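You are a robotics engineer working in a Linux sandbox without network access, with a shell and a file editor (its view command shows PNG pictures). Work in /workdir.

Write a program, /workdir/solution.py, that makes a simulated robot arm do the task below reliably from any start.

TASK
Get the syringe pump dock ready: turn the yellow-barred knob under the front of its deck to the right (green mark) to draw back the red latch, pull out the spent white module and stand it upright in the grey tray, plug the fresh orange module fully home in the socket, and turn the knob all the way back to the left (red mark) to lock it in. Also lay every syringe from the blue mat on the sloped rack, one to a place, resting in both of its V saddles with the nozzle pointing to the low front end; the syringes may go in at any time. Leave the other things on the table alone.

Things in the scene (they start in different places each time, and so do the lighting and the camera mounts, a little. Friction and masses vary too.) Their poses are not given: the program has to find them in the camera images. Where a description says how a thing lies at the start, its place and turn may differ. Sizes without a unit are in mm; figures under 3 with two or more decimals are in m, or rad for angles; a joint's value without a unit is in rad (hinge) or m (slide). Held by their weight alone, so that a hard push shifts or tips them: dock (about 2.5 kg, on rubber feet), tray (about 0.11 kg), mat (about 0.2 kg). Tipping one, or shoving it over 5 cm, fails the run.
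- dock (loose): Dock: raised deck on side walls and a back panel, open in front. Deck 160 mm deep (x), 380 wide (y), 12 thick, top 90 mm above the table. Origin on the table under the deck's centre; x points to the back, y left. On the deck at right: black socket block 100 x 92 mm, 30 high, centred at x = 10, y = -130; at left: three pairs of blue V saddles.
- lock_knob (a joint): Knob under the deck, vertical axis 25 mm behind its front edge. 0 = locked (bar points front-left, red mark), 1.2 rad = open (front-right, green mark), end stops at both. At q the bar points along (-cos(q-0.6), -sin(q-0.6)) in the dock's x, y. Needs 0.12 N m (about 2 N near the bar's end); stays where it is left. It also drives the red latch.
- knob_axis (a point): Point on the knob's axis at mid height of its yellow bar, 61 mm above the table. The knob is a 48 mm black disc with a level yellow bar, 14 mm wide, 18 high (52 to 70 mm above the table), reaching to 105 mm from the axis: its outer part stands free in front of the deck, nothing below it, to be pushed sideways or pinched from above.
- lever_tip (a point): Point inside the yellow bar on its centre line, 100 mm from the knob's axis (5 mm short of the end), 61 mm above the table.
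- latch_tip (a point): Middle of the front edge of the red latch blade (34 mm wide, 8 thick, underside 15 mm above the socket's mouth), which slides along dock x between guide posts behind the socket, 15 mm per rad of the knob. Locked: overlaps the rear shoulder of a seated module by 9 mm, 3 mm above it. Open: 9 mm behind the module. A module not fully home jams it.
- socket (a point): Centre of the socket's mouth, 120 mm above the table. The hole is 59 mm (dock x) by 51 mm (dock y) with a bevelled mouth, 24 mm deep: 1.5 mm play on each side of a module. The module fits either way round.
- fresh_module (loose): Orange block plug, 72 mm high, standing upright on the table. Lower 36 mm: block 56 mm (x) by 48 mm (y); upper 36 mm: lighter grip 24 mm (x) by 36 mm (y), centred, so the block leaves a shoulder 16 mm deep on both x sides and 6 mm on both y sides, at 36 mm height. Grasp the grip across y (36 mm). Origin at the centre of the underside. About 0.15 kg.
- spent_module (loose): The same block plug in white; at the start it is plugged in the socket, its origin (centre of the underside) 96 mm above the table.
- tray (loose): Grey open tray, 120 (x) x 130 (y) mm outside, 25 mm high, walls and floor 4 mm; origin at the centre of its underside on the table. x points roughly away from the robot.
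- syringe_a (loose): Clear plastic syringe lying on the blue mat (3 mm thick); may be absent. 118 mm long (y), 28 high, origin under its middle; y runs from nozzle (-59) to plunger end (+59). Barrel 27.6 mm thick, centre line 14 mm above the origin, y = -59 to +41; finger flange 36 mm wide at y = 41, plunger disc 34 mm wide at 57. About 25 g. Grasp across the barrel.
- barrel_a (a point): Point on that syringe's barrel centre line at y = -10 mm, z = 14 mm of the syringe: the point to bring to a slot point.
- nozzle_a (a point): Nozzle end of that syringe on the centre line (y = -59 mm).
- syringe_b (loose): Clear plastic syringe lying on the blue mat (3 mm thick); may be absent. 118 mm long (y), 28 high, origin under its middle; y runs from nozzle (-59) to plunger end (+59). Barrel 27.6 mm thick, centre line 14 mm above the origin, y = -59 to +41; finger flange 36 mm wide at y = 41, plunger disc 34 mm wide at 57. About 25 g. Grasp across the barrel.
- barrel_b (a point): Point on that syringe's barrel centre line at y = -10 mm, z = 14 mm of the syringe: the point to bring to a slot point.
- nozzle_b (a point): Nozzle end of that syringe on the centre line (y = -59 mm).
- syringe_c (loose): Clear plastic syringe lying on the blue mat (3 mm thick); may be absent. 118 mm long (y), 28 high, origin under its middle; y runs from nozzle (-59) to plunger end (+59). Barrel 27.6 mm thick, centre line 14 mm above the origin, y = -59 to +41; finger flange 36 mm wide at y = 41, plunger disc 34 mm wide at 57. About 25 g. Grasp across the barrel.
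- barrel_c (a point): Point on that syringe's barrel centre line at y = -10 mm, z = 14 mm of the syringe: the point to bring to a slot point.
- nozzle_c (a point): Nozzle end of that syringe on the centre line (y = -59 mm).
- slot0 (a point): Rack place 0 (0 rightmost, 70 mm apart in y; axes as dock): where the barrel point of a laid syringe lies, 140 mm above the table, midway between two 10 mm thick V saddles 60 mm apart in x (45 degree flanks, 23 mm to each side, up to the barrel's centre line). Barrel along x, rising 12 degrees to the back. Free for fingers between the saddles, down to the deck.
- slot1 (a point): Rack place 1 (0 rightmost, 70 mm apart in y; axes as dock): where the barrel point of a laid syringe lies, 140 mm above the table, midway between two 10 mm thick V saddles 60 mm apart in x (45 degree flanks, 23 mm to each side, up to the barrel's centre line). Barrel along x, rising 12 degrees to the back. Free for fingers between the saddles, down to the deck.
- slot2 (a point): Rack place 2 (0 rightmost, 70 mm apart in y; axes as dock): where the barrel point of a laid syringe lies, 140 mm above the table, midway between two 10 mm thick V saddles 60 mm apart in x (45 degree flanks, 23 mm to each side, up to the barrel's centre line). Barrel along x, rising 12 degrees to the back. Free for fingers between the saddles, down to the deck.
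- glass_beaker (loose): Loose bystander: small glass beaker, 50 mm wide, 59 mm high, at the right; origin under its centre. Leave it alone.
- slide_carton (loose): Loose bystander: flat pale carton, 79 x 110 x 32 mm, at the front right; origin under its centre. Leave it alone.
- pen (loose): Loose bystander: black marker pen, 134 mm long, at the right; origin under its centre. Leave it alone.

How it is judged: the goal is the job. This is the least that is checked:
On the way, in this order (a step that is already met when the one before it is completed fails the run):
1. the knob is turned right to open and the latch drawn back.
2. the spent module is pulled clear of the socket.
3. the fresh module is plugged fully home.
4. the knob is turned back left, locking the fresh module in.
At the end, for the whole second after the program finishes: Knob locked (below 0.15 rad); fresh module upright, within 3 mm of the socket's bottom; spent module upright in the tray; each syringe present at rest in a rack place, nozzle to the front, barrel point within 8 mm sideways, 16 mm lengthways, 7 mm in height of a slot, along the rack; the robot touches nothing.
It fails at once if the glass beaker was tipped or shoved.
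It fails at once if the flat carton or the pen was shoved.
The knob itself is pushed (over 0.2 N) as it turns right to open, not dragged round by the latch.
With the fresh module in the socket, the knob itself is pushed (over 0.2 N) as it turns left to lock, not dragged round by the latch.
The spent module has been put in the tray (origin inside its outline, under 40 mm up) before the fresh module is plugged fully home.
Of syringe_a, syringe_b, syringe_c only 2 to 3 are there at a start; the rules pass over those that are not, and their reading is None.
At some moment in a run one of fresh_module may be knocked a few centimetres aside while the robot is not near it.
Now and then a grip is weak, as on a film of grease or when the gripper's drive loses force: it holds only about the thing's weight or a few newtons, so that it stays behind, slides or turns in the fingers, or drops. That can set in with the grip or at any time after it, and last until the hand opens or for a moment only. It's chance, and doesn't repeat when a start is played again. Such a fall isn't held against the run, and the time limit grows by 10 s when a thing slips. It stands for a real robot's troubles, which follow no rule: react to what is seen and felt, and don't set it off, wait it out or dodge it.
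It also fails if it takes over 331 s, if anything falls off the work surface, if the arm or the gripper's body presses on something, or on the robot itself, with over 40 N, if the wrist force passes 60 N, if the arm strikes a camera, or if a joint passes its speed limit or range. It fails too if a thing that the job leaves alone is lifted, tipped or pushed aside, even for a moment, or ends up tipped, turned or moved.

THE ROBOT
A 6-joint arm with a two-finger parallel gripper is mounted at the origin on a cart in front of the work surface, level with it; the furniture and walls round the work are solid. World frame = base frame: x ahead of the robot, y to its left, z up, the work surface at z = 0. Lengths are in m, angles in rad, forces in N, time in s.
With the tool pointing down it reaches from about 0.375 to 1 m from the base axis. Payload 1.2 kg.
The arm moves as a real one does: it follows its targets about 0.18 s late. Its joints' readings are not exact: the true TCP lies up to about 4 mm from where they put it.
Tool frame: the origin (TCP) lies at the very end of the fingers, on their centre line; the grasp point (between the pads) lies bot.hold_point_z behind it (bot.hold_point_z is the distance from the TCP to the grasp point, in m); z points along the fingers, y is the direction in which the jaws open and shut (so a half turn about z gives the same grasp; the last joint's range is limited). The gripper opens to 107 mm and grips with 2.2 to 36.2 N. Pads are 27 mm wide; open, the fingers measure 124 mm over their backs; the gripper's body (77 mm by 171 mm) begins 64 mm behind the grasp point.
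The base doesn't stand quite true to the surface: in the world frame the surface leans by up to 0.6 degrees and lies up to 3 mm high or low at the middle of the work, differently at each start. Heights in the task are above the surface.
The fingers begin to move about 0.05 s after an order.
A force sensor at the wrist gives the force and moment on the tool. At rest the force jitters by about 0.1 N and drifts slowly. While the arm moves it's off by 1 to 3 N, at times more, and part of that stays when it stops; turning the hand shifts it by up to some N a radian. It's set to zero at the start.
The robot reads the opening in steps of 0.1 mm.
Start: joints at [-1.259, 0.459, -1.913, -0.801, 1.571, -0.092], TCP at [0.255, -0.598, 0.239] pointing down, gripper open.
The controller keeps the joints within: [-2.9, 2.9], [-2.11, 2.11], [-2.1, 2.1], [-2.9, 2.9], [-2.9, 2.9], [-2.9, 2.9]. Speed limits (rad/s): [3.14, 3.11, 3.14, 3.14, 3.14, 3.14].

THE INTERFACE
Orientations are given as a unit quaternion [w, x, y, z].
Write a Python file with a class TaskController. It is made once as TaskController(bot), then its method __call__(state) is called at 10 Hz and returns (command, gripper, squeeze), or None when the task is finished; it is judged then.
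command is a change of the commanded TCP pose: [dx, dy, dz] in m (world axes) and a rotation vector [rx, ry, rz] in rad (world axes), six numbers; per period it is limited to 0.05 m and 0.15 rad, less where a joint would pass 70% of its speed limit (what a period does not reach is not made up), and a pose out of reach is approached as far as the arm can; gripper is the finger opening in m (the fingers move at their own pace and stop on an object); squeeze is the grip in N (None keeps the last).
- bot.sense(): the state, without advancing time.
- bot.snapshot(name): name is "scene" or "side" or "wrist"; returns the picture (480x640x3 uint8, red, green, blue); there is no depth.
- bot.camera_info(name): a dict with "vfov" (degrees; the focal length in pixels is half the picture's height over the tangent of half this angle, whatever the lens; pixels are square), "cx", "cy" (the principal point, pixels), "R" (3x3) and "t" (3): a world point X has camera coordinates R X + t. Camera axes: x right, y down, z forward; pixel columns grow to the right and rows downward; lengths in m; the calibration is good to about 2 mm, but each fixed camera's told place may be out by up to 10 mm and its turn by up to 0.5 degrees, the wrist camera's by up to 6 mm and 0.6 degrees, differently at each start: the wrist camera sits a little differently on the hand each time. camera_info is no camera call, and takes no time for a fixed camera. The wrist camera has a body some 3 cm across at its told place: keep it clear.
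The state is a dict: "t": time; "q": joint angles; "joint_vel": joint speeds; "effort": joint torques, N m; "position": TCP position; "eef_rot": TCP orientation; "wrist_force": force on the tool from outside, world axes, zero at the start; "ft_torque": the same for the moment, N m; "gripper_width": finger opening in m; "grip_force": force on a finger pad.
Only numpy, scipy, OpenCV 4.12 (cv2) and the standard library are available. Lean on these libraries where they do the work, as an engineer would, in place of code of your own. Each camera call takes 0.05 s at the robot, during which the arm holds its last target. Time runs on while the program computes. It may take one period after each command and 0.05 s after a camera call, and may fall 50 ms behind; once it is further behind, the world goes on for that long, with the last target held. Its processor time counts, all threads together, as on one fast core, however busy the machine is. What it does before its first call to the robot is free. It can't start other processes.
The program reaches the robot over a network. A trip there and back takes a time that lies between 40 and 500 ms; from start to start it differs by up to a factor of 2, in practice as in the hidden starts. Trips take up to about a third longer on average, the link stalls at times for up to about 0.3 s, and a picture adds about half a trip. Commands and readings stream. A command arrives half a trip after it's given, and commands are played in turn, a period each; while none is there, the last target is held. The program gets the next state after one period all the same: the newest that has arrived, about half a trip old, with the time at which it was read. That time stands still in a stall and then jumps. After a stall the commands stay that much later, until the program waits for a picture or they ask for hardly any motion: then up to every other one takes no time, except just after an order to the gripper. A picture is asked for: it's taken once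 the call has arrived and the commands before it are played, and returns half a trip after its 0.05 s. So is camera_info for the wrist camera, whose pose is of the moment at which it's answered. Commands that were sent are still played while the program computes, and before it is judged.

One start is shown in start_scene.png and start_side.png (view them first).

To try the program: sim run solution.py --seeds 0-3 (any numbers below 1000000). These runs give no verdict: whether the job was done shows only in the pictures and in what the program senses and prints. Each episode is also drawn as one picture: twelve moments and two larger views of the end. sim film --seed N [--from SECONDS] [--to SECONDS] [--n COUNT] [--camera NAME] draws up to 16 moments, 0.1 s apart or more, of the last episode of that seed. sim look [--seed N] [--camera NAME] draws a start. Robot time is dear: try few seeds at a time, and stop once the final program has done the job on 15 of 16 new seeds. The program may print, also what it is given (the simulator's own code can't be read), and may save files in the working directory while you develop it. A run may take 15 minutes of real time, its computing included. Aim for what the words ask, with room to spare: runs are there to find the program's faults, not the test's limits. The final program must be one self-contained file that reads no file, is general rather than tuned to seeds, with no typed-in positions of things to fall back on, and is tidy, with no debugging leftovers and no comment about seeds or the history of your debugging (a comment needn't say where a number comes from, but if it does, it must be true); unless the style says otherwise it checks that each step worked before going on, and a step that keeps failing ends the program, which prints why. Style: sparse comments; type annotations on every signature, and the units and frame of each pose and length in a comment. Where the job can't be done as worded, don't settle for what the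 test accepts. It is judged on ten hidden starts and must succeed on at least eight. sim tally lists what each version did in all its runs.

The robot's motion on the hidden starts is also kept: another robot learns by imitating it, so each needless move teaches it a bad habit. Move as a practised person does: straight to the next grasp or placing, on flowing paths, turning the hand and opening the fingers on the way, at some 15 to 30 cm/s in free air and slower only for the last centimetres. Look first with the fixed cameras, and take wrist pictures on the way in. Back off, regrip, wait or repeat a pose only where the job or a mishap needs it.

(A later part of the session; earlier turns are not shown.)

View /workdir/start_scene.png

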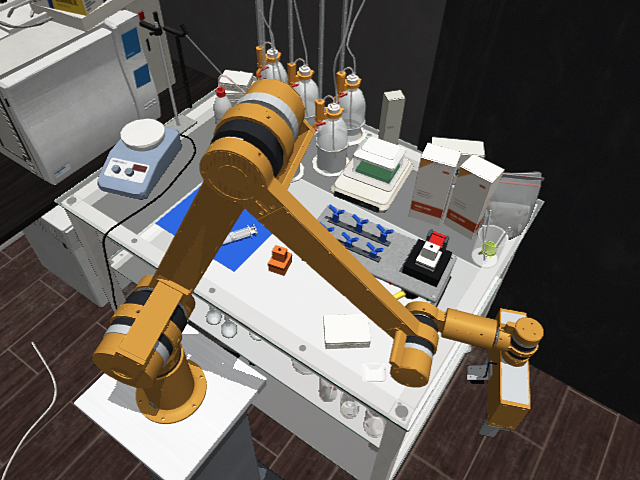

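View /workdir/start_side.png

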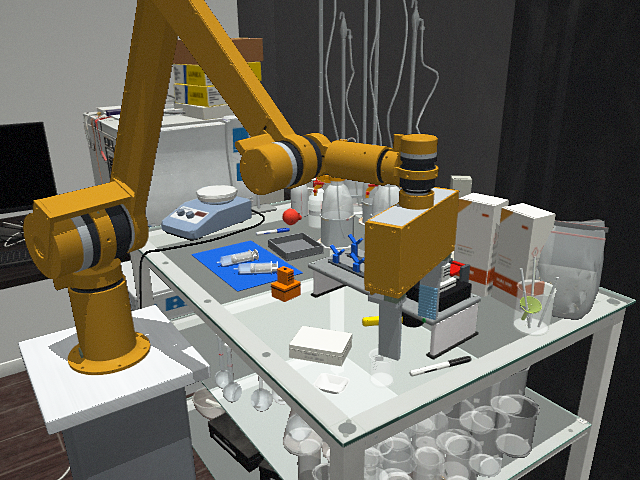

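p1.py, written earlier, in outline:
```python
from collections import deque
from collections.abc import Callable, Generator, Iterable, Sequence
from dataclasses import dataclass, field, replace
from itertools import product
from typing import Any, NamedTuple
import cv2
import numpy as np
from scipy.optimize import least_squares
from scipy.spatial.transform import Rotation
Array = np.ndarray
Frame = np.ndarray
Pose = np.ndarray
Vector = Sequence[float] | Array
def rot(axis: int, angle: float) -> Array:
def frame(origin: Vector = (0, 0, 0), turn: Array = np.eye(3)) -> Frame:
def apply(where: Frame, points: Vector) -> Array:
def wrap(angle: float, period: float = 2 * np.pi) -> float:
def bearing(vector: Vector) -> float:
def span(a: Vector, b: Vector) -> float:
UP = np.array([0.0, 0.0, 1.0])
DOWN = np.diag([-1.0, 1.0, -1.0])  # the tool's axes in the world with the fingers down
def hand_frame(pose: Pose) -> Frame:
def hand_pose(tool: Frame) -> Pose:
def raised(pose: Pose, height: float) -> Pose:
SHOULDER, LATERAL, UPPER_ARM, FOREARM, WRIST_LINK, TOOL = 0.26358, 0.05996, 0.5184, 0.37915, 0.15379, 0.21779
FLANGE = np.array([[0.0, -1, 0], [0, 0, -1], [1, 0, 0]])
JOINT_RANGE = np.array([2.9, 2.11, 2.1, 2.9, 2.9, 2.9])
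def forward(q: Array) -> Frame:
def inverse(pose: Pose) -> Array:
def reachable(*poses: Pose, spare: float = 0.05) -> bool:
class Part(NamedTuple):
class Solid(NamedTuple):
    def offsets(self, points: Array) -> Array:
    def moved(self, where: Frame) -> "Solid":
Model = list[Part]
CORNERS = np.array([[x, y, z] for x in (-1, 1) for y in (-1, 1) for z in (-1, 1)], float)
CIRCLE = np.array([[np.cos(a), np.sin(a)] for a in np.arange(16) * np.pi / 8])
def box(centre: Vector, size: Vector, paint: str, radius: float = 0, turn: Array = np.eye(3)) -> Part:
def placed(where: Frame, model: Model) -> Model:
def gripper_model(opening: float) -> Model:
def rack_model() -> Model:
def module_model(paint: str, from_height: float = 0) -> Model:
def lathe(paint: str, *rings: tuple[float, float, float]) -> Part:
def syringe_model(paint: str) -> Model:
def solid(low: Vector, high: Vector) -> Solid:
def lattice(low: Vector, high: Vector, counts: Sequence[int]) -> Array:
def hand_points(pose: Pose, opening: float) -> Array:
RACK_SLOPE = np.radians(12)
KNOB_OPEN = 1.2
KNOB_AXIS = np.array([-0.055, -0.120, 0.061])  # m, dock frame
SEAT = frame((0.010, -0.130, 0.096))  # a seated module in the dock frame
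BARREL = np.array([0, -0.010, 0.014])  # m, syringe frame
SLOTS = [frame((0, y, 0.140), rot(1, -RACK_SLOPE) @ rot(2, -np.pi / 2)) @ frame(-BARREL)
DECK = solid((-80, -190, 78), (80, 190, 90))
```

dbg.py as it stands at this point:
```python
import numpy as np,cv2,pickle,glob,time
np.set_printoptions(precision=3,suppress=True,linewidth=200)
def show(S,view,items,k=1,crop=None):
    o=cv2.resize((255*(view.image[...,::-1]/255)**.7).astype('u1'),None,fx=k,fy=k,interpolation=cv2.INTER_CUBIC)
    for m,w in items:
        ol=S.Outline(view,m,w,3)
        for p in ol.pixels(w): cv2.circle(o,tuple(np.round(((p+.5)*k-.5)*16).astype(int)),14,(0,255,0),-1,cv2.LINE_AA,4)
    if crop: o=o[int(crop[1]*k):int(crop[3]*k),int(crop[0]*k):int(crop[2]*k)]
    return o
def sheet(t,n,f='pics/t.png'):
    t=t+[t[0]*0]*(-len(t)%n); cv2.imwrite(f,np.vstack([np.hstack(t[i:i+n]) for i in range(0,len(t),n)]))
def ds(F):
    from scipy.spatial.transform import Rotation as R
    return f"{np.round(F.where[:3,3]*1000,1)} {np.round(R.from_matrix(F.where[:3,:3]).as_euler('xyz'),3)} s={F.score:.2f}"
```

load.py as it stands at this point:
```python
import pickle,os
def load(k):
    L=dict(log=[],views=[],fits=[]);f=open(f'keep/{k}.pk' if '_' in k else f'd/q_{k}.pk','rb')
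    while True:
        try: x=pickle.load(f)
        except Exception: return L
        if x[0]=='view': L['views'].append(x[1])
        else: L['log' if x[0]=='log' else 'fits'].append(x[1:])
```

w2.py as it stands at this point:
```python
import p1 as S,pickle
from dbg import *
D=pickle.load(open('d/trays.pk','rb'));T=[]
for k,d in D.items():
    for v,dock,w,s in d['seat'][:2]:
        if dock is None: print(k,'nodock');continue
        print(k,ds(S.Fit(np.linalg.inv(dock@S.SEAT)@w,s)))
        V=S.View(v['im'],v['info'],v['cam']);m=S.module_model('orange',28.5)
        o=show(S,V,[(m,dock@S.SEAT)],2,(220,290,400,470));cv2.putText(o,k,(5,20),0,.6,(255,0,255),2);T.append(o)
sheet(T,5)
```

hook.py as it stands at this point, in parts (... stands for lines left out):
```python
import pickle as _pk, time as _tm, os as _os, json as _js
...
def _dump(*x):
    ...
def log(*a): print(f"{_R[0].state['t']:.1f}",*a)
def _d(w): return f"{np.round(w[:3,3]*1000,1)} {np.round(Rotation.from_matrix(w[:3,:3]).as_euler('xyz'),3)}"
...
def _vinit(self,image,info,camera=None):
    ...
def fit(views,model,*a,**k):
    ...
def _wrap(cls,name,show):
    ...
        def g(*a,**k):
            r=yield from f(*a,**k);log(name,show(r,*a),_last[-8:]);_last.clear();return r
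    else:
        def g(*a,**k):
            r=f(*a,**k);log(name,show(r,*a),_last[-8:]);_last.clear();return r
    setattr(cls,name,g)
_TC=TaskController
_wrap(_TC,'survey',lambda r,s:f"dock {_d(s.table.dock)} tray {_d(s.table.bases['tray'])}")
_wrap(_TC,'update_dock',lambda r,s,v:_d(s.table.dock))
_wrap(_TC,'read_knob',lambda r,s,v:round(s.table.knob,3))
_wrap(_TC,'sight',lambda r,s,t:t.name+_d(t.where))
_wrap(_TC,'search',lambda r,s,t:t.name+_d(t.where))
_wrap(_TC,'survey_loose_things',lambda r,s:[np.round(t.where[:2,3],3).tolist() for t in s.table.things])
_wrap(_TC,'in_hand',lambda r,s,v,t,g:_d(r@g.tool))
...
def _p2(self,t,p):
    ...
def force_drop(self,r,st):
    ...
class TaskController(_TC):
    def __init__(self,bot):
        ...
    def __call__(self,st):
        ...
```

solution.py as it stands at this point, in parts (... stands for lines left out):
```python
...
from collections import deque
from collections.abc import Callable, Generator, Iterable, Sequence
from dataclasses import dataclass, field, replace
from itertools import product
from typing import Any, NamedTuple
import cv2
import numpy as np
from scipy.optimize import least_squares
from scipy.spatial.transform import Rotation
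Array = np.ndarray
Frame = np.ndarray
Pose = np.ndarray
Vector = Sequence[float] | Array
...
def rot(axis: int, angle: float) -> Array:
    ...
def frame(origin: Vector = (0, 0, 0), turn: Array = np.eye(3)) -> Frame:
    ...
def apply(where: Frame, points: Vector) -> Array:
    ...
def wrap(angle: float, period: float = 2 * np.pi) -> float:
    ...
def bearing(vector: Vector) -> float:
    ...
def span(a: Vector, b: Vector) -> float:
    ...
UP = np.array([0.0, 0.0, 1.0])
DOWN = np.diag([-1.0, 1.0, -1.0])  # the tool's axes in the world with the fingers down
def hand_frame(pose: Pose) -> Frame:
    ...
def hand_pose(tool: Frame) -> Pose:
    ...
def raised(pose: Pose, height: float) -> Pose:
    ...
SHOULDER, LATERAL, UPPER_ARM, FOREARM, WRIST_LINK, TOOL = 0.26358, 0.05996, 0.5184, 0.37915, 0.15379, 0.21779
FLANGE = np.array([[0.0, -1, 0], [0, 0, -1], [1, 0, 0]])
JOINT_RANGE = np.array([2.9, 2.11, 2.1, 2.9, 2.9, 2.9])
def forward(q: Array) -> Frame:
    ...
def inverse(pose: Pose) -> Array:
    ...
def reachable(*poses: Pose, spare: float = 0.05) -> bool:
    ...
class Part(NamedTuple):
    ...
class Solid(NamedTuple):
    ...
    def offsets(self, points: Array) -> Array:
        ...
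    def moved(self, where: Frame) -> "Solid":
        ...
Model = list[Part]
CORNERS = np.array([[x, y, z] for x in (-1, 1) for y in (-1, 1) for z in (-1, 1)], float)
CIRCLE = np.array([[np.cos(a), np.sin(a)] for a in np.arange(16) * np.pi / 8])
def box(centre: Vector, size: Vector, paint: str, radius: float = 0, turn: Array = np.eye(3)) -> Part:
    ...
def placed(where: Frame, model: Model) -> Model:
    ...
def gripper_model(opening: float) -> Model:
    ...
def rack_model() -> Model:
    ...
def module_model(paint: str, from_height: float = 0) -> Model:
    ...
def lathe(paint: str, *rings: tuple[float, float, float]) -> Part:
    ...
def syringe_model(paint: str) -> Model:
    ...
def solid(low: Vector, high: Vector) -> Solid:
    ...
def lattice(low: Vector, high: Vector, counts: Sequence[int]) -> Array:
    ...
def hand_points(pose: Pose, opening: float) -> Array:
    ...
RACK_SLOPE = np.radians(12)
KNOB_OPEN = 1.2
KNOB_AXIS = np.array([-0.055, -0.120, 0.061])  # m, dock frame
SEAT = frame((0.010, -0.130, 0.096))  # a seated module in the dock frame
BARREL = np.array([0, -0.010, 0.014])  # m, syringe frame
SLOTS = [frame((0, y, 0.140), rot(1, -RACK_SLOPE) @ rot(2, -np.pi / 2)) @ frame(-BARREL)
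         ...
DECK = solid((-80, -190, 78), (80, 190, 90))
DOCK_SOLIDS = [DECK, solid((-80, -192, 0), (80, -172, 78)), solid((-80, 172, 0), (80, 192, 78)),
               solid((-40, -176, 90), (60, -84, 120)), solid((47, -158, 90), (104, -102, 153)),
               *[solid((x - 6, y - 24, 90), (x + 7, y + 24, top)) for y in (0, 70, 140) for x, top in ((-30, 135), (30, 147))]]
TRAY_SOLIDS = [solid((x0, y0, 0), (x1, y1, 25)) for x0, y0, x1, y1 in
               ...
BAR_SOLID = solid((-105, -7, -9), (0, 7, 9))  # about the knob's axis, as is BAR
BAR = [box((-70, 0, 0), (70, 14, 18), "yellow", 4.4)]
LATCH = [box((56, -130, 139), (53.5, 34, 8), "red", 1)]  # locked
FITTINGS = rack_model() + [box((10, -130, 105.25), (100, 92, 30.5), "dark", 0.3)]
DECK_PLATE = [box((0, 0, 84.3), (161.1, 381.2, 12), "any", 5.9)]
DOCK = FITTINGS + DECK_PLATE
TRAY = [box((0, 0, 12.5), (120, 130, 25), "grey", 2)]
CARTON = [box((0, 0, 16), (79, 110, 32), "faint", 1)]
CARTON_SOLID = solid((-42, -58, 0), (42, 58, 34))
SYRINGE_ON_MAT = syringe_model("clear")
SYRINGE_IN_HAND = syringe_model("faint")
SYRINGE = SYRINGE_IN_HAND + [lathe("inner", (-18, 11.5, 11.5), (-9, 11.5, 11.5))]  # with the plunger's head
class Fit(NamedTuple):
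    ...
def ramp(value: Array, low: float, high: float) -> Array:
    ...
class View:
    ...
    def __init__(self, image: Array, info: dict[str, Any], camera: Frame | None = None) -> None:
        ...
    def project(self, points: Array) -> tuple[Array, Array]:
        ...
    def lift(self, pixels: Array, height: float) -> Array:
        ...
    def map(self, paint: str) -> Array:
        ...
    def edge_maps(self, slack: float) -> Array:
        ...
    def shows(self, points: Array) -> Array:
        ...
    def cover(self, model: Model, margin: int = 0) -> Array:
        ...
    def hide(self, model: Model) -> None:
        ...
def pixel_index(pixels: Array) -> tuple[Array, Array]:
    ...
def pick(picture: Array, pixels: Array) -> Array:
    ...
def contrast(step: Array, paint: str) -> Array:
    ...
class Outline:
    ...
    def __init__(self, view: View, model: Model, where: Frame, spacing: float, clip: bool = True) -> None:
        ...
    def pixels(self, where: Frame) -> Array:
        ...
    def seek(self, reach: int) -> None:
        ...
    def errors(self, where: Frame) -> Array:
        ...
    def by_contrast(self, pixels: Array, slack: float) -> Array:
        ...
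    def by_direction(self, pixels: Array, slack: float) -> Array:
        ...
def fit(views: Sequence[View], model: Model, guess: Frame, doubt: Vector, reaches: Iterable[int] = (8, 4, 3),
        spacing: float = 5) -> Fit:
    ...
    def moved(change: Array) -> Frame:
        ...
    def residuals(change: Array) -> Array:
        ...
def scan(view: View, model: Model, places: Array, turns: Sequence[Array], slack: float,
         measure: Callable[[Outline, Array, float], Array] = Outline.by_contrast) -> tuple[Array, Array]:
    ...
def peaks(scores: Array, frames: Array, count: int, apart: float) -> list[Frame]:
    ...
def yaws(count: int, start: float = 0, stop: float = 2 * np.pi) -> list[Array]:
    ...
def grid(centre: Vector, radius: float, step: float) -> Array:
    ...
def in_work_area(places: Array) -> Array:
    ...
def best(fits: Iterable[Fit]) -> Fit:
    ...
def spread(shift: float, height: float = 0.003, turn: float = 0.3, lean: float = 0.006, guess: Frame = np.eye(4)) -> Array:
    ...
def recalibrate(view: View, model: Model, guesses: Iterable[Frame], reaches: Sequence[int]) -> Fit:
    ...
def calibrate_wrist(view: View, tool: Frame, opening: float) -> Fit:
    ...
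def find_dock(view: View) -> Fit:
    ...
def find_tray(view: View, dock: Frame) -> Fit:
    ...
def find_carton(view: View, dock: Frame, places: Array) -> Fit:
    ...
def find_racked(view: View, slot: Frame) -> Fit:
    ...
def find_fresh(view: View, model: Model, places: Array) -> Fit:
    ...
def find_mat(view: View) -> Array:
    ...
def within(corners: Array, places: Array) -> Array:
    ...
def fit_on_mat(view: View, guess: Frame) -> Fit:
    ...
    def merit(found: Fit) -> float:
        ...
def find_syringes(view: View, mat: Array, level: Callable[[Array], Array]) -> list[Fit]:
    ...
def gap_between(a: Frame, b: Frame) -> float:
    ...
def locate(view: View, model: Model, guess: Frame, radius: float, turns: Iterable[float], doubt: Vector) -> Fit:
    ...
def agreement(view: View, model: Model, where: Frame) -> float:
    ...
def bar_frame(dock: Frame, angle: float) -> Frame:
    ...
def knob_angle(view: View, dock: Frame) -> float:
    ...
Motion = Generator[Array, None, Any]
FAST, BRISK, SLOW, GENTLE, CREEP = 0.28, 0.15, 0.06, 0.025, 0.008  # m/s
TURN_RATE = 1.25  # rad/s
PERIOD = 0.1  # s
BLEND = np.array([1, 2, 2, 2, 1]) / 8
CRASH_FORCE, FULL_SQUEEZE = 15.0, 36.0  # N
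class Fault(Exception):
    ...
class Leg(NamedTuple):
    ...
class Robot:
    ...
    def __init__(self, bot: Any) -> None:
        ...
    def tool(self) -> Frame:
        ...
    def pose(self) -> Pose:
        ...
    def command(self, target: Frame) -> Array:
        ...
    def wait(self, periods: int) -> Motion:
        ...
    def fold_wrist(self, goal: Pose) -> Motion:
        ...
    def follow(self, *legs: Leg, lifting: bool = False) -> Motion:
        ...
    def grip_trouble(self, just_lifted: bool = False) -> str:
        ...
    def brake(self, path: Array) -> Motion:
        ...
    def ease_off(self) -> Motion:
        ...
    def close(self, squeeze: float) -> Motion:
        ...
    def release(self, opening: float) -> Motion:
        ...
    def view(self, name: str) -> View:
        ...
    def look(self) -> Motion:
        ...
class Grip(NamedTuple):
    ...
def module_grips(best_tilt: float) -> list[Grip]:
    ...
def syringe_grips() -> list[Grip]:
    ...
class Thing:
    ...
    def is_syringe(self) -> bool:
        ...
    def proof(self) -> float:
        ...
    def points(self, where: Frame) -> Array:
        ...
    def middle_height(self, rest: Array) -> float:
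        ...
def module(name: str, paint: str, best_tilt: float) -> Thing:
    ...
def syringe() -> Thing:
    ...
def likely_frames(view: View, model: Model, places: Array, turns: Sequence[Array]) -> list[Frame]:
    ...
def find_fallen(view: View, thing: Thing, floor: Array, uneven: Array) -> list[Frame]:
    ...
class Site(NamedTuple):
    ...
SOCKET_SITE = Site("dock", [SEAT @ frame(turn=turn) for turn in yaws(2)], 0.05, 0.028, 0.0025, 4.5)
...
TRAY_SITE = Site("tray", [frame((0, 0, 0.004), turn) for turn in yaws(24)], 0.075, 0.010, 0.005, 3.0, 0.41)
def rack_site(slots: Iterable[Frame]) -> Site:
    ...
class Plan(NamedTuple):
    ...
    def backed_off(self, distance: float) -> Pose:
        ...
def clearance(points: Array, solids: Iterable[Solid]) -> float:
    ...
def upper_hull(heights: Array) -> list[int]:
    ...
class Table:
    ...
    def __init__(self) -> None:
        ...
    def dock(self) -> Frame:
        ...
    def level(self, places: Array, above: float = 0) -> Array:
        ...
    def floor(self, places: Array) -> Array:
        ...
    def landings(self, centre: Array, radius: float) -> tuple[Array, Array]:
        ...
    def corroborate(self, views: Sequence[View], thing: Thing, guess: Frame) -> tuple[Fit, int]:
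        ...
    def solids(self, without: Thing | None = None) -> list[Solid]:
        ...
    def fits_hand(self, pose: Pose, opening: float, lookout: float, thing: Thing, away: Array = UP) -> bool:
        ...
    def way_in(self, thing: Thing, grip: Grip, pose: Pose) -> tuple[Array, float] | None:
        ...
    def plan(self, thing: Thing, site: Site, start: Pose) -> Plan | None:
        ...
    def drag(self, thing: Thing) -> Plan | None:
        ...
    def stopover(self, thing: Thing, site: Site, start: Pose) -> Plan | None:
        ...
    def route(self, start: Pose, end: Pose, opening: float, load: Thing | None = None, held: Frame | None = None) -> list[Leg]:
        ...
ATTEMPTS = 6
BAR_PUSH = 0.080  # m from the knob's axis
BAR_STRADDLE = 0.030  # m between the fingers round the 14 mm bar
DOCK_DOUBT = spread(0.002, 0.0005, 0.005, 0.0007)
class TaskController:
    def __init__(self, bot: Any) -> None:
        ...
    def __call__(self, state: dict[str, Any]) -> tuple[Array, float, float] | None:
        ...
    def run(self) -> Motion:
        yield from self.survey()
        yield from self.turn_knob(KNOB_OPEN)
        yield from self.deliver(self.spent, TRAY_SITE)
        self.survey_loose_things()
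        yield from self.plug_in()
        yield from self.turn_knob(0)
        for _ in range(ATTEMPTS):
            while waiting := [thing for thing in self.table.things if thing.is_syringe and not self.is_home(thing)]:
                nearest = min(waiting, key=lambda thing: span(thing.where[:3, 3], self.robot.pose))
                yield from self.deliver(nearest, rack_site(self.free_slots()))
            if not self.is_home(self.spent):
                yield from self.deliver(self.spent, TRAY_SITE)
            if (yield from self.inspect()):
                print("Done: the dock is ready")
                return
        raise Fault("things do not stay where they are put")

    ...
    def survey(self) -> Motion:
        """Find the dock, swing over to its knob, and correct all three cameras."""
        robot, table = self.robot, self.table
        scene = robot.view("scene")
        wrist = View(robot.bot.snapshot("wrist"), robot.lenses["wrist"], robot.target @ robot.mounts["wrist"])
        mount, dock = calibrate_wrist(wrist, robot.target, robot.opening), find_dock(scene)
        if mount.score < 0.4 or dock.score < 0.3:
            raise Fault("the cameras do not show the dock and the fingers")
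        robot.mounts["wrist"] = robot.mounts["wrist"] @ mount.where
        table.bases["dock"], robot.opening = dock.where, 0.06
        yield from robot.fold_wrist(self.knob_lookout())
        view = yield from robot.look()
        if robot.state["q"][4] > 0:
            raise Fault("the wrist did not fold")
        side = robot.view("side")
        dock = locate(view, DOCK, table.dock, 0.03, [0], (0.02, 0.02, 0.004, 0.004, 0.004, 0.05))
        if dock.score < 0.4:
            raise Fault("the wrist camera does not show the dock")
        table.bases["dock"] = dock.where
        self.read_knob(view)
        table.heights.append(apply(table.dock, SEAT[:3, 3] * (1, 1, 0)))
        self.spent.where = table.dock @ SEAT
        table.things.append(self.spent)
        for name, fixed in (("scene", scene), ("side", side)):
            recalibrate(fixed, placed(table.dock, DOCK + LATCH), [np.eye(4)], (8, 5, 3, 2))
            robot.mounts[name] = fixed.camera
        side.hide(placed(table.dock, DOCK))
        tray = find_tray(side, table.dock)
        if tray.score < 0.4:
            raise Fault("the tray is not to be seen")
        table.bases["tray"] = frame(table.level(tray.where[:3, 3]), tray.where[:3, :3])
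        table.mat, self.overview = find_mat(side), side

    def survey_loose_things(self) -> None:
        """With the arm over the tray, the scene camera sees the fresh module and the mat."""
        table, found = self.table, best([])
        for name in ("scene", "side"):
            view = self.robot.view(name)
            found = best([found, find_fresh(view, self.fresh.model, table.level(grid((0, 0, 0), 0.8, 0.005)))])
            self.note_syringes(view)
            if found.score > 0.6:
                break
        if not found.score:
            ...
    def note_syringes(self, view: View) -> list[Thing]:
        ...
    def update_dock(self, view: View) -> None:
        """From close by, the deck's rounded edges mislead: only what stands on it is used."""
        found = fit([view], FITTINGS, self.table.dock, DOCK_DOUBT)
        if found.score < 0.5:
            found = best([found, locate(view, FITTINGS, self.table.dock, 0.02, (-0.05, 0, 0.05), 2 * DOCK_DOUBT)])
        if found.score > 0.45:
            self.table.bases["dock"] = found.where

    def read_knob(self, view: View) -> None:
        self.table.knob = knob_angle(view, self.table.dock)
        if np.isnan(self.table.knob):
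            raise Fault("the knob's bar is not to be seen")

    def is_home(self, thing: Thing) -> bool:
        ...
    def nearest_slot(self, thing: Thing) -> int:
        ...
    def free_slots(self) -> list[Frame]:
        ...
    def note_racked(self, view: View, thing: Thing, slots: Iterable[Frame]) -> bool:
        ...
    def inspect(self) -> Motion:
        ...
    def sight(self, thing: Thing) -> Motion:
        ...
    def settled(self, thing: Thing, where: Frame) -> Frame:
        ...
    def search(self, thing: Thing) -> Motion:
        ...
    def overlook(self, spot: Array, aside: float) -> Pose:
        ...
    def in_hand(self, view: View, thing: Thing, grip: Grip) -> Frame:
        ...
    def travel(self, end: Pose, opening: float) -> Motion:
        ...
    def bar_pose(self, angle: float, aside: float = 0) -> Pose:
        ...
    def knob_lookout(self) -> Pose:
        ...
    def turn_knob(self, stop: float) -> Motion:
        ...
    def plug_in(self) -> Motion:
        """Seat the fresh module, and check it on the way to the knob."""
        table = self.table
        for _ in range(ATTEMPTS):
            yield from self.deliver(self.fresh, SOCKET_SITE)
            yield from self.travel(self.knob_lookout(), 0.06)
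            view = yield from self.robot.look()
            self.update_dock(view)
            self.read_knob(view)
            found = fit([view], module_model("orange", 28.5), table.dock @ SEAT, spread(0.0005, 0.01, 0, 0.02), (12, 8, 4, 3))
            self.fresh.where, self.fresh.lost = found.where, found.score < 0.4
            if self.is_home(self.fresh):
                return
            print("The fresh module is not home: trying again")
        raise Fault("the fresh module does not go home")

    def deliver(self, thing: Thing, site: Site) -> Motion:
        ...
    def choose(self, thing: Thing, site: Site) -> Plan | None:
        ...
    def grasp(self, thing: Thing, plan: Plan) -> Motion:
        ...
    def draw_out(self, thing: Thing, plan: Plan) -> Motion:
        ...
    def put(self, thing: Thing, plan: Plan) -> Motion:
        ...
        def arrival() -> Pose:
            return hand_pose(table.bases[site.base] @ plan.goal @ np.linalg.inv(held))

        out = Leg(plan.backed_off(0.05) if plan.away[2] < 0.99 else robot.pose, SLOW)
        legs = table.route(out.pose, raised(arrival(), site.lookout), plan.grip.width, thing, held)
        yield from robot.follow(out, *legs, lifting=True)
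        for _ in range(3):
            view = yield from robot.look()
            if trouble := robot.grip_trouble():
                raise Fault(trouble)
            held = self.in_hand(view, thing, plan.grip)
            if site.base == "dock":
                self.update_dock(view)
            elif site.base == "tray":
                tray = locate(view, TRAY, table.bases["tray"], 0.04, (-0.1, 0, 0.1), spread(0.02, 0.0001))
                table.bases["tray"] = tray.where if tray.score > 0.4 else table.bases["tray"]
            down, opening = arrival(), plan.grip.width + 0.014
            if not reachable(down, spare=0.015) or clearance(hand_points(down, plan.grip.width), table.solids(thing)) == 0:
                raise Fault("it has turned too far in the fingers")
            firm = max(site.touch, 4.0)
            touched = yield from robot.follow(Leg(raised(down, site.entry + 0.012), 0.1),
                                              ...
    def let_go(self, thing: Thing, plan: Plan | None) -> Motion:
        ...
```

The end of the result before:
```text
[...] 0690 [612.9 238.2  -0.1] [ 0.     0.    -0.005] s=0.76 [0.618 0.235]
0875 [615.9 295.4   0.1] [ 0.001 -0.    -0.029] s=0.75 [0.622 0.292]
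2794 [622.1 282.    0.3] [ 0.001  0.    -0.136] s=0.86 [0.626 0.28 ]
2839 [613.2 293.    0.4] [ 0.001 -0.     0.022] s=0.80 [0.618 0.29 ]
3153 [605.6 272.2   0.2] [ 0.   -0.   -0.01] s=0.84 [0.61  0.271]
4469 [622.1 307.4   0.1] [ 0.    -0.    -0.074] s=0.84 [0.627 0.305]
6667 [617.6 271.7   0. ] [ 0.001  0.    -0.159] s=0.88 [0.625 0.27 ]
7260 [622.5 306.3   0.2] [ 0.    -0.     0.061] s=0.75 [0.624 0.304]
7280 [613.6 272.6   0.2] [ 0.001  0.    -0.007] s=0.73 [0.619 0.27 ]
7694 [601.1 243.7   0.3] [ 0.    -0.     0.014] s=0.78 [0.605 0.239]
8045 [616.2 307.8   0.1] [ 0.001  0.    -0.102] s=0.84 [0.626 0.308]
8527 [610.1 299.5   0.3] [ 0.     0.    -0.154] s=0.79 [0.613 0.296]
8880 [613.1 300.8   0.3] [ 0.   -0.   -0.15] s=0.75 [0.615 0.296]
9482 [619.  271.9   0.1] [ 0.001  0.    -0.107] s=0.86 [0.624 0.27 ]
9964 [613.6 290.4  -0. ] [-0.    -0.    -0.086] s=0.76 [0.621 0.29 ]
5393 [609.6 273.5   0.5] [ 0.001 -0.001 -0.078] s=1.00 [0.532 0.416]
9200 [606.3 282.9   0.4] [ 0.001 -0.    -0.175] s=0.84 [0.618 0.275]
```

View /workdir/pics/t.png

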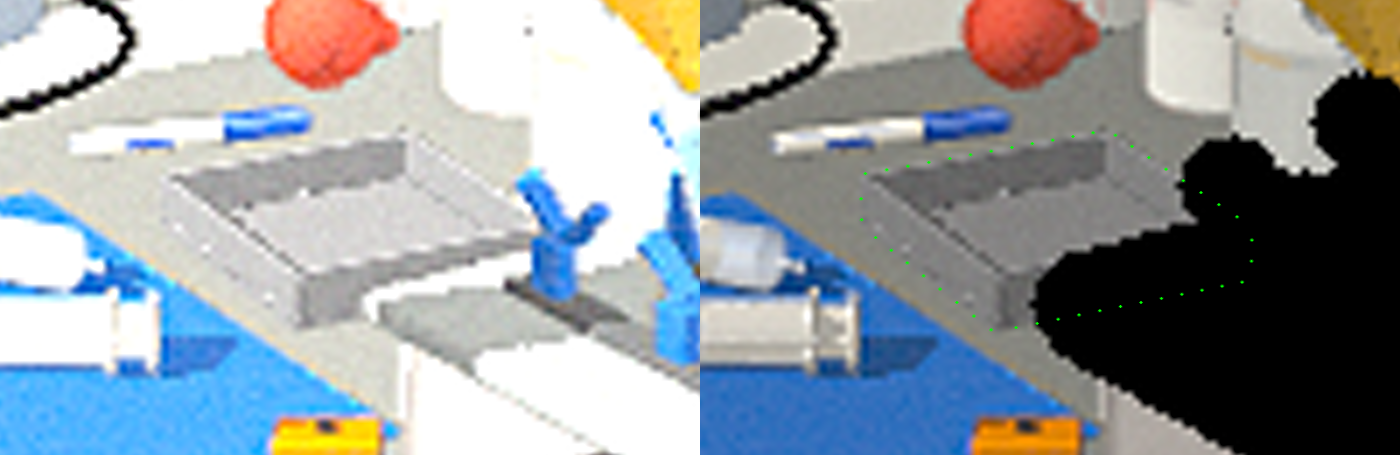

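```bash
cd /workdir && sim film --seed 111 --from 5 --to 12.5 --n 6 --camera scene; sim film --seed 103 --from 5 --to 12.5 --n 6 --camera scene
```

```text
picture: /workdir/pics/part_5_111.png
picture: /workdir/pics/part_6_103.png
```

View /workdir/pics/part_5_111.png

View /workdir/pics/part_6_103.png

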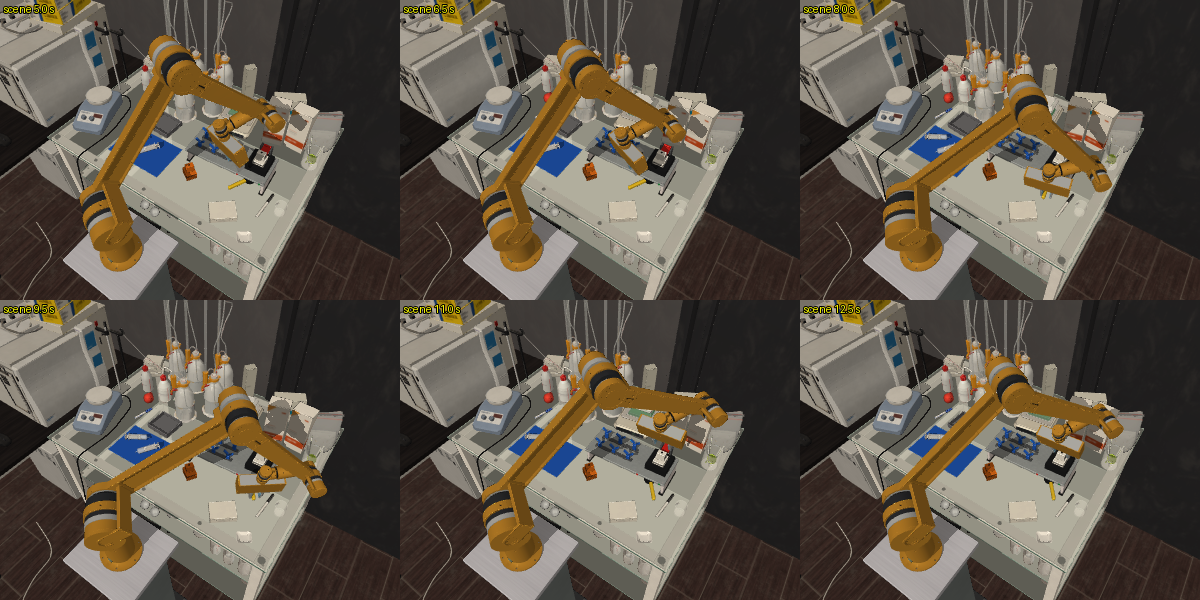

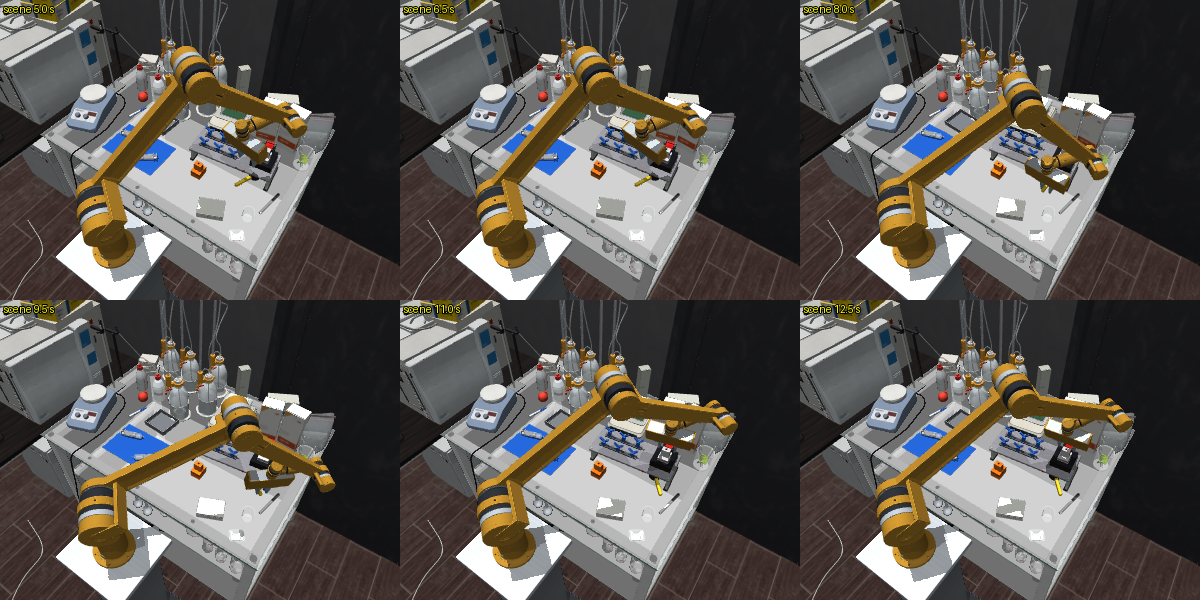

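```bash
cd /workdir && cat > w6.py <<'E'
import p1 as S,pickle,glob,os
from p1 import *
from dbg import *
from load import load
D=pickle.load(open('d/trays.pk','rb'))
def mk(v,cam=None): return View(v['im'],v['info'],v['cam'] if cam is None else cam)
for k,d in D.items():
    V=mk(d['scene']);t=find_tray(V,d['dock']);V.hide(placed(t.where,TRAY));f=find_tray(V,d['dock'])
    V0=mk(d['scene0'],d['scene']['cam']);f0=find_tray(V0,d['dock'])
    W=mk(d['wrist']);W.hidden[405:]=True;st=d['wrist']['st']
    W.hide(placed(frame(st['position'],Rotation.from_quat(st['eef_rot'],scalar_first=True).as_matrix()),gripper_model(st['gripper_width'])))
    m=d['mod'][0];W.hide(placed(m[1],[Part(*p) for p in m[3]]))
    w=locate(W,TRAY,frame((t.where[0,3],t.where[1,3],d['tray'][2,3]),t.where[:3,:3]),.04,(-.1,0,.1),spread(.02,.0001))
    wf=[locate(W,TRAY,frame(s)@w.where,.04,(-.1,0,.1),spread(.02,.0001)).score for s in ((.0,.11,0),(0,-.11,0),(-.11,0,0))]
    fn=sorted(glob.glob(f'keep/[np]_{k}.pk')+glob.glob(f'keep/g_{k}.pk'))[-1];L=load(os.path.basename(fn)[:-3])
    ag=[]
    for f_ in L['fits']:
        if len(f_[3])==3 and f_[3][0][2]=='faint' and abs(f_[3][0][0][:,2].min()-.0238)<.001:
            ag.append(round(agreement(mk(L['views'][f_[0]]),[Part(*p) for p in f_[3]],f_[1]),2))
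    print(k,f'true {t.score:.2f} false {f.score:.2f} {f0.score:.2f} wrist {w.score:.2f} off {span(w.where[:3,3],t.where[:3,3])*1000:.0f}',np.round(wf,2),ag)
E
python3 w6.py
```

```text
3057 true 0.76 false 0.58 0.64 wrist 0.99 off 7 [0.3  0.54 1.  ] [0.45]
5005 true 0.80 false 0.54 0.52 wrist 0.91 off 6 [0.22 0.55 0.6 ] []
4724 true 0.78 false 0.60 0.54 wrist 0.92 off 5 [0.24 0.38 0.37] [0.51]
4806 true 0.86 false 0.54 0.52 wrist 0.99 off 9 [0.3  0.26 0.87] []
0690 true 0.76 false 0.56 0.46 wrist 0.96 off 6 [0.4  0.84 0.63] [0.5, 0.46]
0875 true 0.75 false 0.45 0.63 wrist 0.70 off 6 [0.2  0.39 0.24] [0.4, 0.52]
2794 true 0.86 false 0.58 0.46 wrist 0.64 off 5 [0.23 0.41 0.22] [0.45]
2839 true 0.80 false 0.52 0.56 wrist 0.97 off 5 [0.27 0.43 0.69] [0.58, 0.3]
3153 true 0.84 false 0.44 0.54 wrist 0.92 off 5 [0.24 0.42 0.67] [0.44]
4469 true 0.84 false 0.69 0.49 wrist 0.88 off 6 [0.23 0.45 0.62] [0.42]
6667 true 0.88 false 0.51 0.49 wrist 0.93 off 7 [0.23 0.31 0.35] []
7260 true 0.75 false 0.44 0.54 wrist 0.78 off 3 [0.24 0.43 0.24] [0.42, 0.5]
7280 true 0.73 false 0.60 0.51 wrist 0.69 off 6 [0.23 0.33 0.31] [0.4]
7694 true 0.78 false 0.52 0.56 wrist 1.00 off 6 [0.39 0.53 0.75] []
8045 true 0.84 false 0.54 0.50 wrist 0.99 off 10 [0.34 0.51 0.68] []
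8527 true 0.79 false 0.66 0.53 wrist 0.95 off 5 [0.27 0.43 0.6 ] []
8880 true 0.75 false 0.53 0.52 wrist 0.88 off 6 [0.17 0.28 0.32] [0.47, 0.28]
9482 true 0.86 false 0.66 0.54 wrist 0.98 off 5 [0.28 0.28 0.2 ] []
9964 true 0.76 false 0.51 0.53 wrist 0.72 off 8 [0.23 0.24 0.34] []
5393 true 1.00 false 0.47 0.49 wrist 0.86 off 7 [0.38 0.16 0.41] [0.29, 0.1]
9200 true 0.84 false 0.54 0.52 wrist 0.76 off 14 [0.33 0.62 0.24] []
```

```bash
cd /workdir && cp solution.py keep/solution_v15.py && python3 - <<'E'
s=open('p2.py').read()
def rep(a,b):
    global s
    assert s.count(a)==1,a
    s=s.replace(a,b)
rep('''        yield from self.turn_knob(KNOB_OPEN)
''','''        yield from self.turn_knob(KNOB_OPEN)
        self.survey_tray()
''')
rep('''        tray = find_tray(side, table.dock)
        if tray.score < 0.4:
            raise Fault("the tray is not to be seen")
        table.bases["tray"] = frame(table.level(tray.where[:3, 3]), tray.where[:3, :3])
        table.mat, self.overview = find_mat(side), side
''','''        table.mat, self.overview = find_mat(side), side

    def survey_tray(self) -> None:
        """With the hand at the open knob, the scene camera sees the whole tray; from the side, the dock may hide it."""
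        table = self.table
        for view in (self.robot.view("scene"), self.overview):
            tray = find_tray(view, table.dock)
            if tray.score > 0.7:
                table.bases["tray"] = frame(table.level(tray.where[:3, 3]), tray.where[:3, :3])
                return
        raise Fault("the tray is not to be seen")
''')
rep('''    def read_knob(self''','''    def update_tray(self, view: View) -> None:
        found = locate(view, TRAY, self.table.bases["tray"], 0.04, (-0.1, 0, 0.1), spread(0.02, 0.0001))
        if found.score > 0.55:
            self.table.bases["tray"] = found.where
        else:
            self.survey_tray()

    def read_knob(self''')
rep('''                tray = locate(view, TRAY, table.bases["tray"], 0.04, (-0.1, 0, 0.1), spread(0.02, 0.0001))
                table.bases["tray"] = tray.where if tray.score > 0.4 else table.bases["tray"]
''','''                self.update_tray(view)
''')
rep('''            firm = max(site.touch, 4.0)
''','''            if span(down, robot.pose) > 0.06:
                yield from robot.follow(*table.route(robot.pose, raised(down, site.lookout), plan.grip.width, thing, held))
                continue
            firm = max(site.touch, 4.0)
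''')
rep('''            found = fit([view], module_model("orange", 28.5), table.dock @ SEAT, spread(0.0005, 0.01, 0, 0.02), (12, 8, 4, 3))
''','''            guesses = [table.dock @ SEAT @ frame(UP * proud) for proud in (0, 0.004, 0.008)]  # m
            top, doubt = module_model("orange", 28.5), spread(0.0005, 0.005, 0, 0.02)
            found = best(fit([view], top, guess, doubt, (4, 3, 3)) for guess in guesses)  # short reach: it has a stripe
''')
open('p2.py','w').write(s)
h=open('hook.py').read()
h=h.replace(''' tray {_d(s.table.bases['tray'])}")''','''")
_wrap(_TC,'survey_tray',lambda r,s:_d(s.table.bases['tray']))
_wrap(_TC,'update_tray',lambda r,s,v:_d(s.table.bases['tray']))''')
open('hook.py','w').write(h)
E
cat > w7.py <<'E'
import p1 as S,pickle,glob,os
from p1 import *
from dbg import *
from load import load
for fn in sorted(glob.glob('keep/[npm]_*.pk')):
    L=load(os.path.basename(fn)[:-3]);V=L['views'];ag=[]
    for f in L['fits']:
        if len(f[3])==7 and f[1][2,3]>.1:
            v=V[f[0]];W=View(v['im'],v['info'],v['cam']);W.hidden[405:]=True;st=v['st']
            W.hide(placed(frame(st['position'],Rotation.from_quat(st['eef_rot'],scalar_first=True).as_matrix()),gripper_model(st['gripper_width'])))
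            ag.append(round(agreement(W,SYRINGE,f[1]),2))
    print(fn,ag)
E
python3 w7.py; cat p1.py p2.py hook.py > dev.py; sim run dev.py --seeds 103,108,111 > o; grep -v -E "update_dock|drawn" o | cut -c1-190
```

```text
keep/m_4806.pk [0.22, 0.19, 0.45, 0.25, 0.27, 0.31, 0.41, 0.24, 0.41, 0.17, 0.45, 0.23, 0.32, 0.28]
keep/n_0690.pk [0.36, 0.39, 0.44]
keep/n_0875.pk [0.49, 0.47]
keep/n_2794.pk [0.45, 0.32, 0.31, 0.38, 0.3, 0.23]
keep/n_2839.pk [0.46, 0.42, 0.39]
keep/n_3153.pk [0.28, 0.37, 0.36, 0.25, 0.36, 0.31]
keep/n_4469.pk [0.4, 0.28, 0.37, 0.29, 0.44, 0.24]
keep/n_4806.pk []
keep/n_6667.pk []
keep/n_7260.pk [0.45, 0.44]
keep/n_7280.pk [0.4, 0.3, 0.4, 0.45]
keep/n_7694.pk []
keep/n_8045.pk []
keep/n_8527.pk []
keep/n_8880.pk [0.47, 0.46]
keep/n_9482.pk []
keep/n_9964.pk []
keep/p_5393.pk [0.47, 0.47]
keep/p_9200.pk []
seed 103: ran (62.73 s, 1.62 s of it while the program computed)
  peaks (forces smoothed over 0.04 s; joint_speed as a share of its limit): {'wrist_N': 18.35, 'joint_speed': 0.47}
  printed:
    d/q_9909.pk
    5.7 read_knob 0.065 [0.75, 0.75, 0.63, 0.66, 0.25, 0.86, 0.85, 0.96]
    5.7 survey dock [ 602.9 -168.8   -2.1] [-0.    -0.003  0.117] [0.64, 0.71]
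    8.9 read_knob 1.205 [0.86]
    9.7 survey_tray [624.1 265.3  -2. ] [-0.     0.    -0.089] [1.0, 0.46, 0.38]
    11.9 sight spent module[ 628.5 -298.8   94.1] [-0.002 -0.002  0.112] [0.98]
    13.8 grasp [ 0.6319 -0.2983  0.1413  0.1124  0.4518 -0.0018] w=0.036 skew=0.0 o=0.054 tray away=[-0.0002  0.0016  1.    ] []
    17.7 in_hand [-0.1  0.   0.1] [0.    0.006 0.   ] [0.86]
    17.7 update_tray [631.5 264.9  -1.9] [ 0.003  0.005 -0.092] [0.92, 0.49]
    20.7 put [-0.  0.  0.] [ 0.  0. -0.] []
    21.2 survey_loose_things [[0.632, 0.265], [0.468, 0.326], [0.394, 0.184], [0.467, -0.067]] [1.0, 0.59, 0.7, 0.79, 0.57, 0.78, 0.76, 0.59]
    24.2 sight fresh module[469.2 -67.   -1.5] [-0.004 -0.004  0.013] [0.98, 0.57]
    26.2 grasp [ 0.471  -0.0668  0.0432  0.0138  0.254  -0.0042] w=0.036 skew=0.0 o=0.054 dock away=[-0.0001  0.004   1.    ] []
    29.5 in_hand [-1.   0.   1.1] [0.    0.007 0.   ] [0.79]
    32.7 put [-0.  0.  0.] [-0.  0.  0.] []
    34.5 read_knob 1.201 [0.96]
    34.5 plug_in [ 0.  -0.2 -0.4] [0.006 0.004 0.007] [0.71, 0.69, 0.68]
    37.6 read_knob 0.003 [0.74]
    41.2 sight syringe[398.2 186.3   1.7] [ 0.006 -0.    -2.512] [0.72, 0.67, 0.31, 0.68, 0.67, 0.33]
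    43.3 grasp [ 0.3934  0.1928  0.0077 -0.9413  0.0058 -0.0004] w=0.0274 skew=0 o=0.045 dock away=[0.0003 0.0002 1.    ] []
    46.3 in_hand [0. 0. 0.] [0. 0. 0.] [0.9]
    48.4 put [ 0.  0. -0.] [0. 0. 0.] []
    51.3 sight syringe[477.9 325.7   1.8] [0.004 0.003 0.314] [0.75, 0.65, 0.34]
    53.4 grasp [0.4804 0.3181 0.0077 1.8846 0.004  0.0033] w=0.0274 skew=0 o=0.045 dock away=[0.0032 0.001  1.    ] []
    56.6 in_hand [0. 0. 0.] [0. 0. 0.] [0.9]
    58.7 put [ 0.  0. -0.] [-0.  0. -0.] []
    61.1 inspect (True, [(False, [-1.0, 70.0, 138.0]), (False, [1.0, 140.0, 138.0])]) [0.33, 0.38, 0.33, 0.14, 0.13, 0.16, 0.65, 0.44]
    Done: the dock is ready
seed 108: ran (70.08 s, 2.79 s of it while the program computed)
  peaks (forces smoothed over 0.04 s; joint_speed as a share of its limit): {'wrist_N': 10.08, 'joint_speed': 0.48}
  printed:
    d/q_9200.pk
    5.2 read_knob 0.074 [0.8, 0.8, 0.65, 0.66, 0.65, 0.85, 0.84, 0.95]
    5.2 survey dock [ 606.4 -145.9    2.5] [ 0.005 -0.003  0.019] [0.68, 0.27]
    8.3 read_knob 1.204 [0.86]
    9.0 survey_tray [606.2 282.9   2. ] [ 0.001 -0.    -0.18 ] [1.0, 0.52, 0.35]
    11.2 sight spent module[ 619.8 -278.3   98.4] [ 0.003 -0.002  0.015] [1.0]
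    13.0 grasp [ 0.6232 -0.2784  0.1455  0.0135  0.4515  0.0031] w=0.036 skew=0.0 o=0.054 tray away=[ 0.     -0.0028  1.    ] []
    16.8 in_hand [ 1.1  0.  -1.1] [0.    0.021 0.   ] [0.63, 0.67]
    16.8 update_tray [609.3 277.5   1.9] [-0.006 -0.    -0.178] [0.81, 0.81]
    18.9 put [ 0. -0. -0.] [-0.  0.  0.] []
    19.1 survey_loose_things [[0.609, 0.278], [0.443, 0.346], [0.432, 0.273], [0.448, 0.14], [0.438, -0.005]] [0.87, 0.72, 0.8, 0.91, 0.68, 0.76, 0.75, 0.71]
    21.8 sight fresh module[441.6  -5.8   2.5] [-0.001 -0.005  0.254] [0.97, 0.51]
    23.8 grasp [ 0.4433 -0.0053  0.0473  0.2545  0.2552 -0.0006] w=0.036 skew=0.0 o=0.054 dock away=[-0.0001  0.0005  1.    ] []
    26.6 in_hand [-1.3  0.   0.9] [0.    0.002 0.   ] [0.9]
    29.0 put [ 0.  0. -0.] [-0.  0.  0.] []
    30.6 read_knob 1.204 [0.96]
    30.6 plug_in [ 0.1 -0.3 -0.2] [0.01  0.006 0.009] [0.65, 0.65, 0.62]
    33.6 read_knob 0.001 [0.8]
    36.8 sight syringe[453.3 141.    6.9] [ 0.006  0.    -1.322] [0.52, 0.61, 0.28, 0.64, 0.67, 0.34]
    38.8 grasp [0.4455 0.139  0.0129 0.2487 0.006  0.0005] w=0.0274 skew=0 o=0.045 dock away=[ 0.0001 -0.0005  1.    ] []
    41.2 in_hand [0. 0. 0.] [0. 0. 0.] [0.98]
    43.0 put [-0.  0.  0.] [0. 0. 0.] []
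    45.6 sight syringe[436.9 271.8   7.6] [ 0.006  0.001 -1.441] [0.66, 0.64, 0.24, 0.61, 0.63, 0.32]
    47.7 grasp [0.429  0.2708 0.0136 0.1301 0.0056 0.0014] w=0.0274 skew=0 o=0.045 dock away=[ 0.0002 -0.0014  1.    ] []
    50.6 in_hand [0. 0. 0.] [0. 0. 0.] [1.0]
    52.4 put [-0.  0. -0.] [ 0.  0. -0.] []
    55.4 sight syringe[449.3 345.4   8.1] [ 0.005  0.001 -1.436] [0.62, 0.32, 0.26, 0.26, 0.24, 0.62, 0.59, 0.63]
    57.5 grasp [0.4414 0.3443 0.014  0.1344 0.005  0.0014] w=0.0274 skew=0 o=0.045 dock away=[ 0.0002 -0.0014  1.    ] []
    60.8 in_hand [0. 0. 0.] [0. 0. 0.] [0.96]
    62.6 put [ 0.  0. -0.] [-0.  0. -0.] []
    Trouble with the syringe: it is not where it was
    68.4 inspect (True, [(False, [1.0, -0.0, 138.0]), (False, [1.0, 71.0, 139.0]), (False, [1.0, 140.0, 139.0])]) [0.32, 0.37, 0.32, 0.19, 0.11, 0.25, 0.44, 0.33]
    Done: the dock is ready
seed 111: ran (60.04 s, 1.7 s of it while the program computed)
  peaks (forces smoothed over 0.04 s; joint_speed as a share of its limit): {'wrist_N': 11.97, 'joint_speed': 0.48}
  printed:
    d/q_5393.pk
    5.5 read_knob 0.055 [0.82, 0.82, 0.65, 0.63, 0.22, 0.84, 0.84, 0.95]
    5.5 survey dock [ 566.4 -135.2    2.3] [-0.002  0.01   0.059] [0.68, 0.61]
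    8.7 read_knob 1.204 [0.9]
    9.4 survey_tray [609.6 273.5   2.4] [ 0.    -0.    -0.078] [1.0, 0.57, 0.49]
    11.6 sight spent module[ 585.8 -266.8   98.8] [-0.004  0.011  0.054] [0.98]
    13.5 grasp [ 0.5897 -0.2664  0.1459  0.0557  0.439  -0.0048] w=0.036 skew=0.0 o=0.054 tray away=[-0.0002  0.0044  1.    ] []
    17.3 in_hand [-0.8  0.   0.4] [0.    0.009 0.   ] [0.9]
    17.3 update_tray [614.5 270.1   2.3] [-0.005  0.001 -0.07 ] [0.96, 0.82]
    20.1 put [0. 0. 0.] [0. 0. 0.] []
    20.4 survey_loose_things [[0.614, 0.27], [0.461, 0.329], [0.435, 0.241], [0.428, -0.01]] [0.97, 0.56, 0.77, 0.73, 0.58, 0.8, 0.68, 0.61]
    23.1 sight fresh module[430.4 -11.7   3.7] [-0.001  0.001  0.989] [0.99, 0.47]
    25.1 grasp [ 0.4314 -0.01    0.0484  0.9897  0.2491 -0.0015] w=0.036 skew=0.0 o=0.054 dock away=[-0.0012  0.0008  1.    ] []
    28.0 in_hand [-1.9  0.   1.3] [0.    0.011 0.   ] [0.92]
    30.4 put [0. 0. 0.] [ 0.  0. -0.] []
    32.1 read_knob 1.197 [0.96]
    32.1 plug_in [ 0.1 -0.4 -0.6] [0.011 0.006 0.008] [0.72, 0.72, 0.72]
    35.2 read_knob 0.003 [0.82]
    38.7 sight syringe[435.6 238.4   5.4] [ 0.006  0.001 -2.15 ] [0.9, 0.92, 0.29, 0.83, 0.8, 0.42]
    40.8 grasp [ 0.4288  0.2428  0.0113 -0.5787  0.0065  0.0013] w=0.0274 skew=0 o=0.045 dock away=[-0.0007 -0.0011  1.    ] []
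    43.4 in_hand [0. 0. 0.] [0. 0. 0.] [0.92]
    45.4 put [0. 0. 0.] [-0.  0.  0.] []
    48.7 sight syringe[470.2 327.    4.9] [0.007 0.002 0.557] [0.86, 0.62, 0.26]
    50.8 grasp [0.4744 0.3202 0.0109 2.1281 0.0067 0.0017] w=0.0274 skew=0 o=0.045 dock away=[0.0014 0.0009 1.    ] []
    54.0 in_hand [0. 0. 0.] [0. 0. 0.] [0.94]
    56.0 put [ 0. -0.  0.] [-0.  0.  0.] []
    58.4 inspect (True, [(False, [-1.0, 70.0, 140.0]), (False, [1.0, 140.0, 140.0])]) [0.36, 0.36, 0.36, 0.3, 0.39, 0.4, 0.46, 0.41]
    Done: the dock is ready
3 run
```

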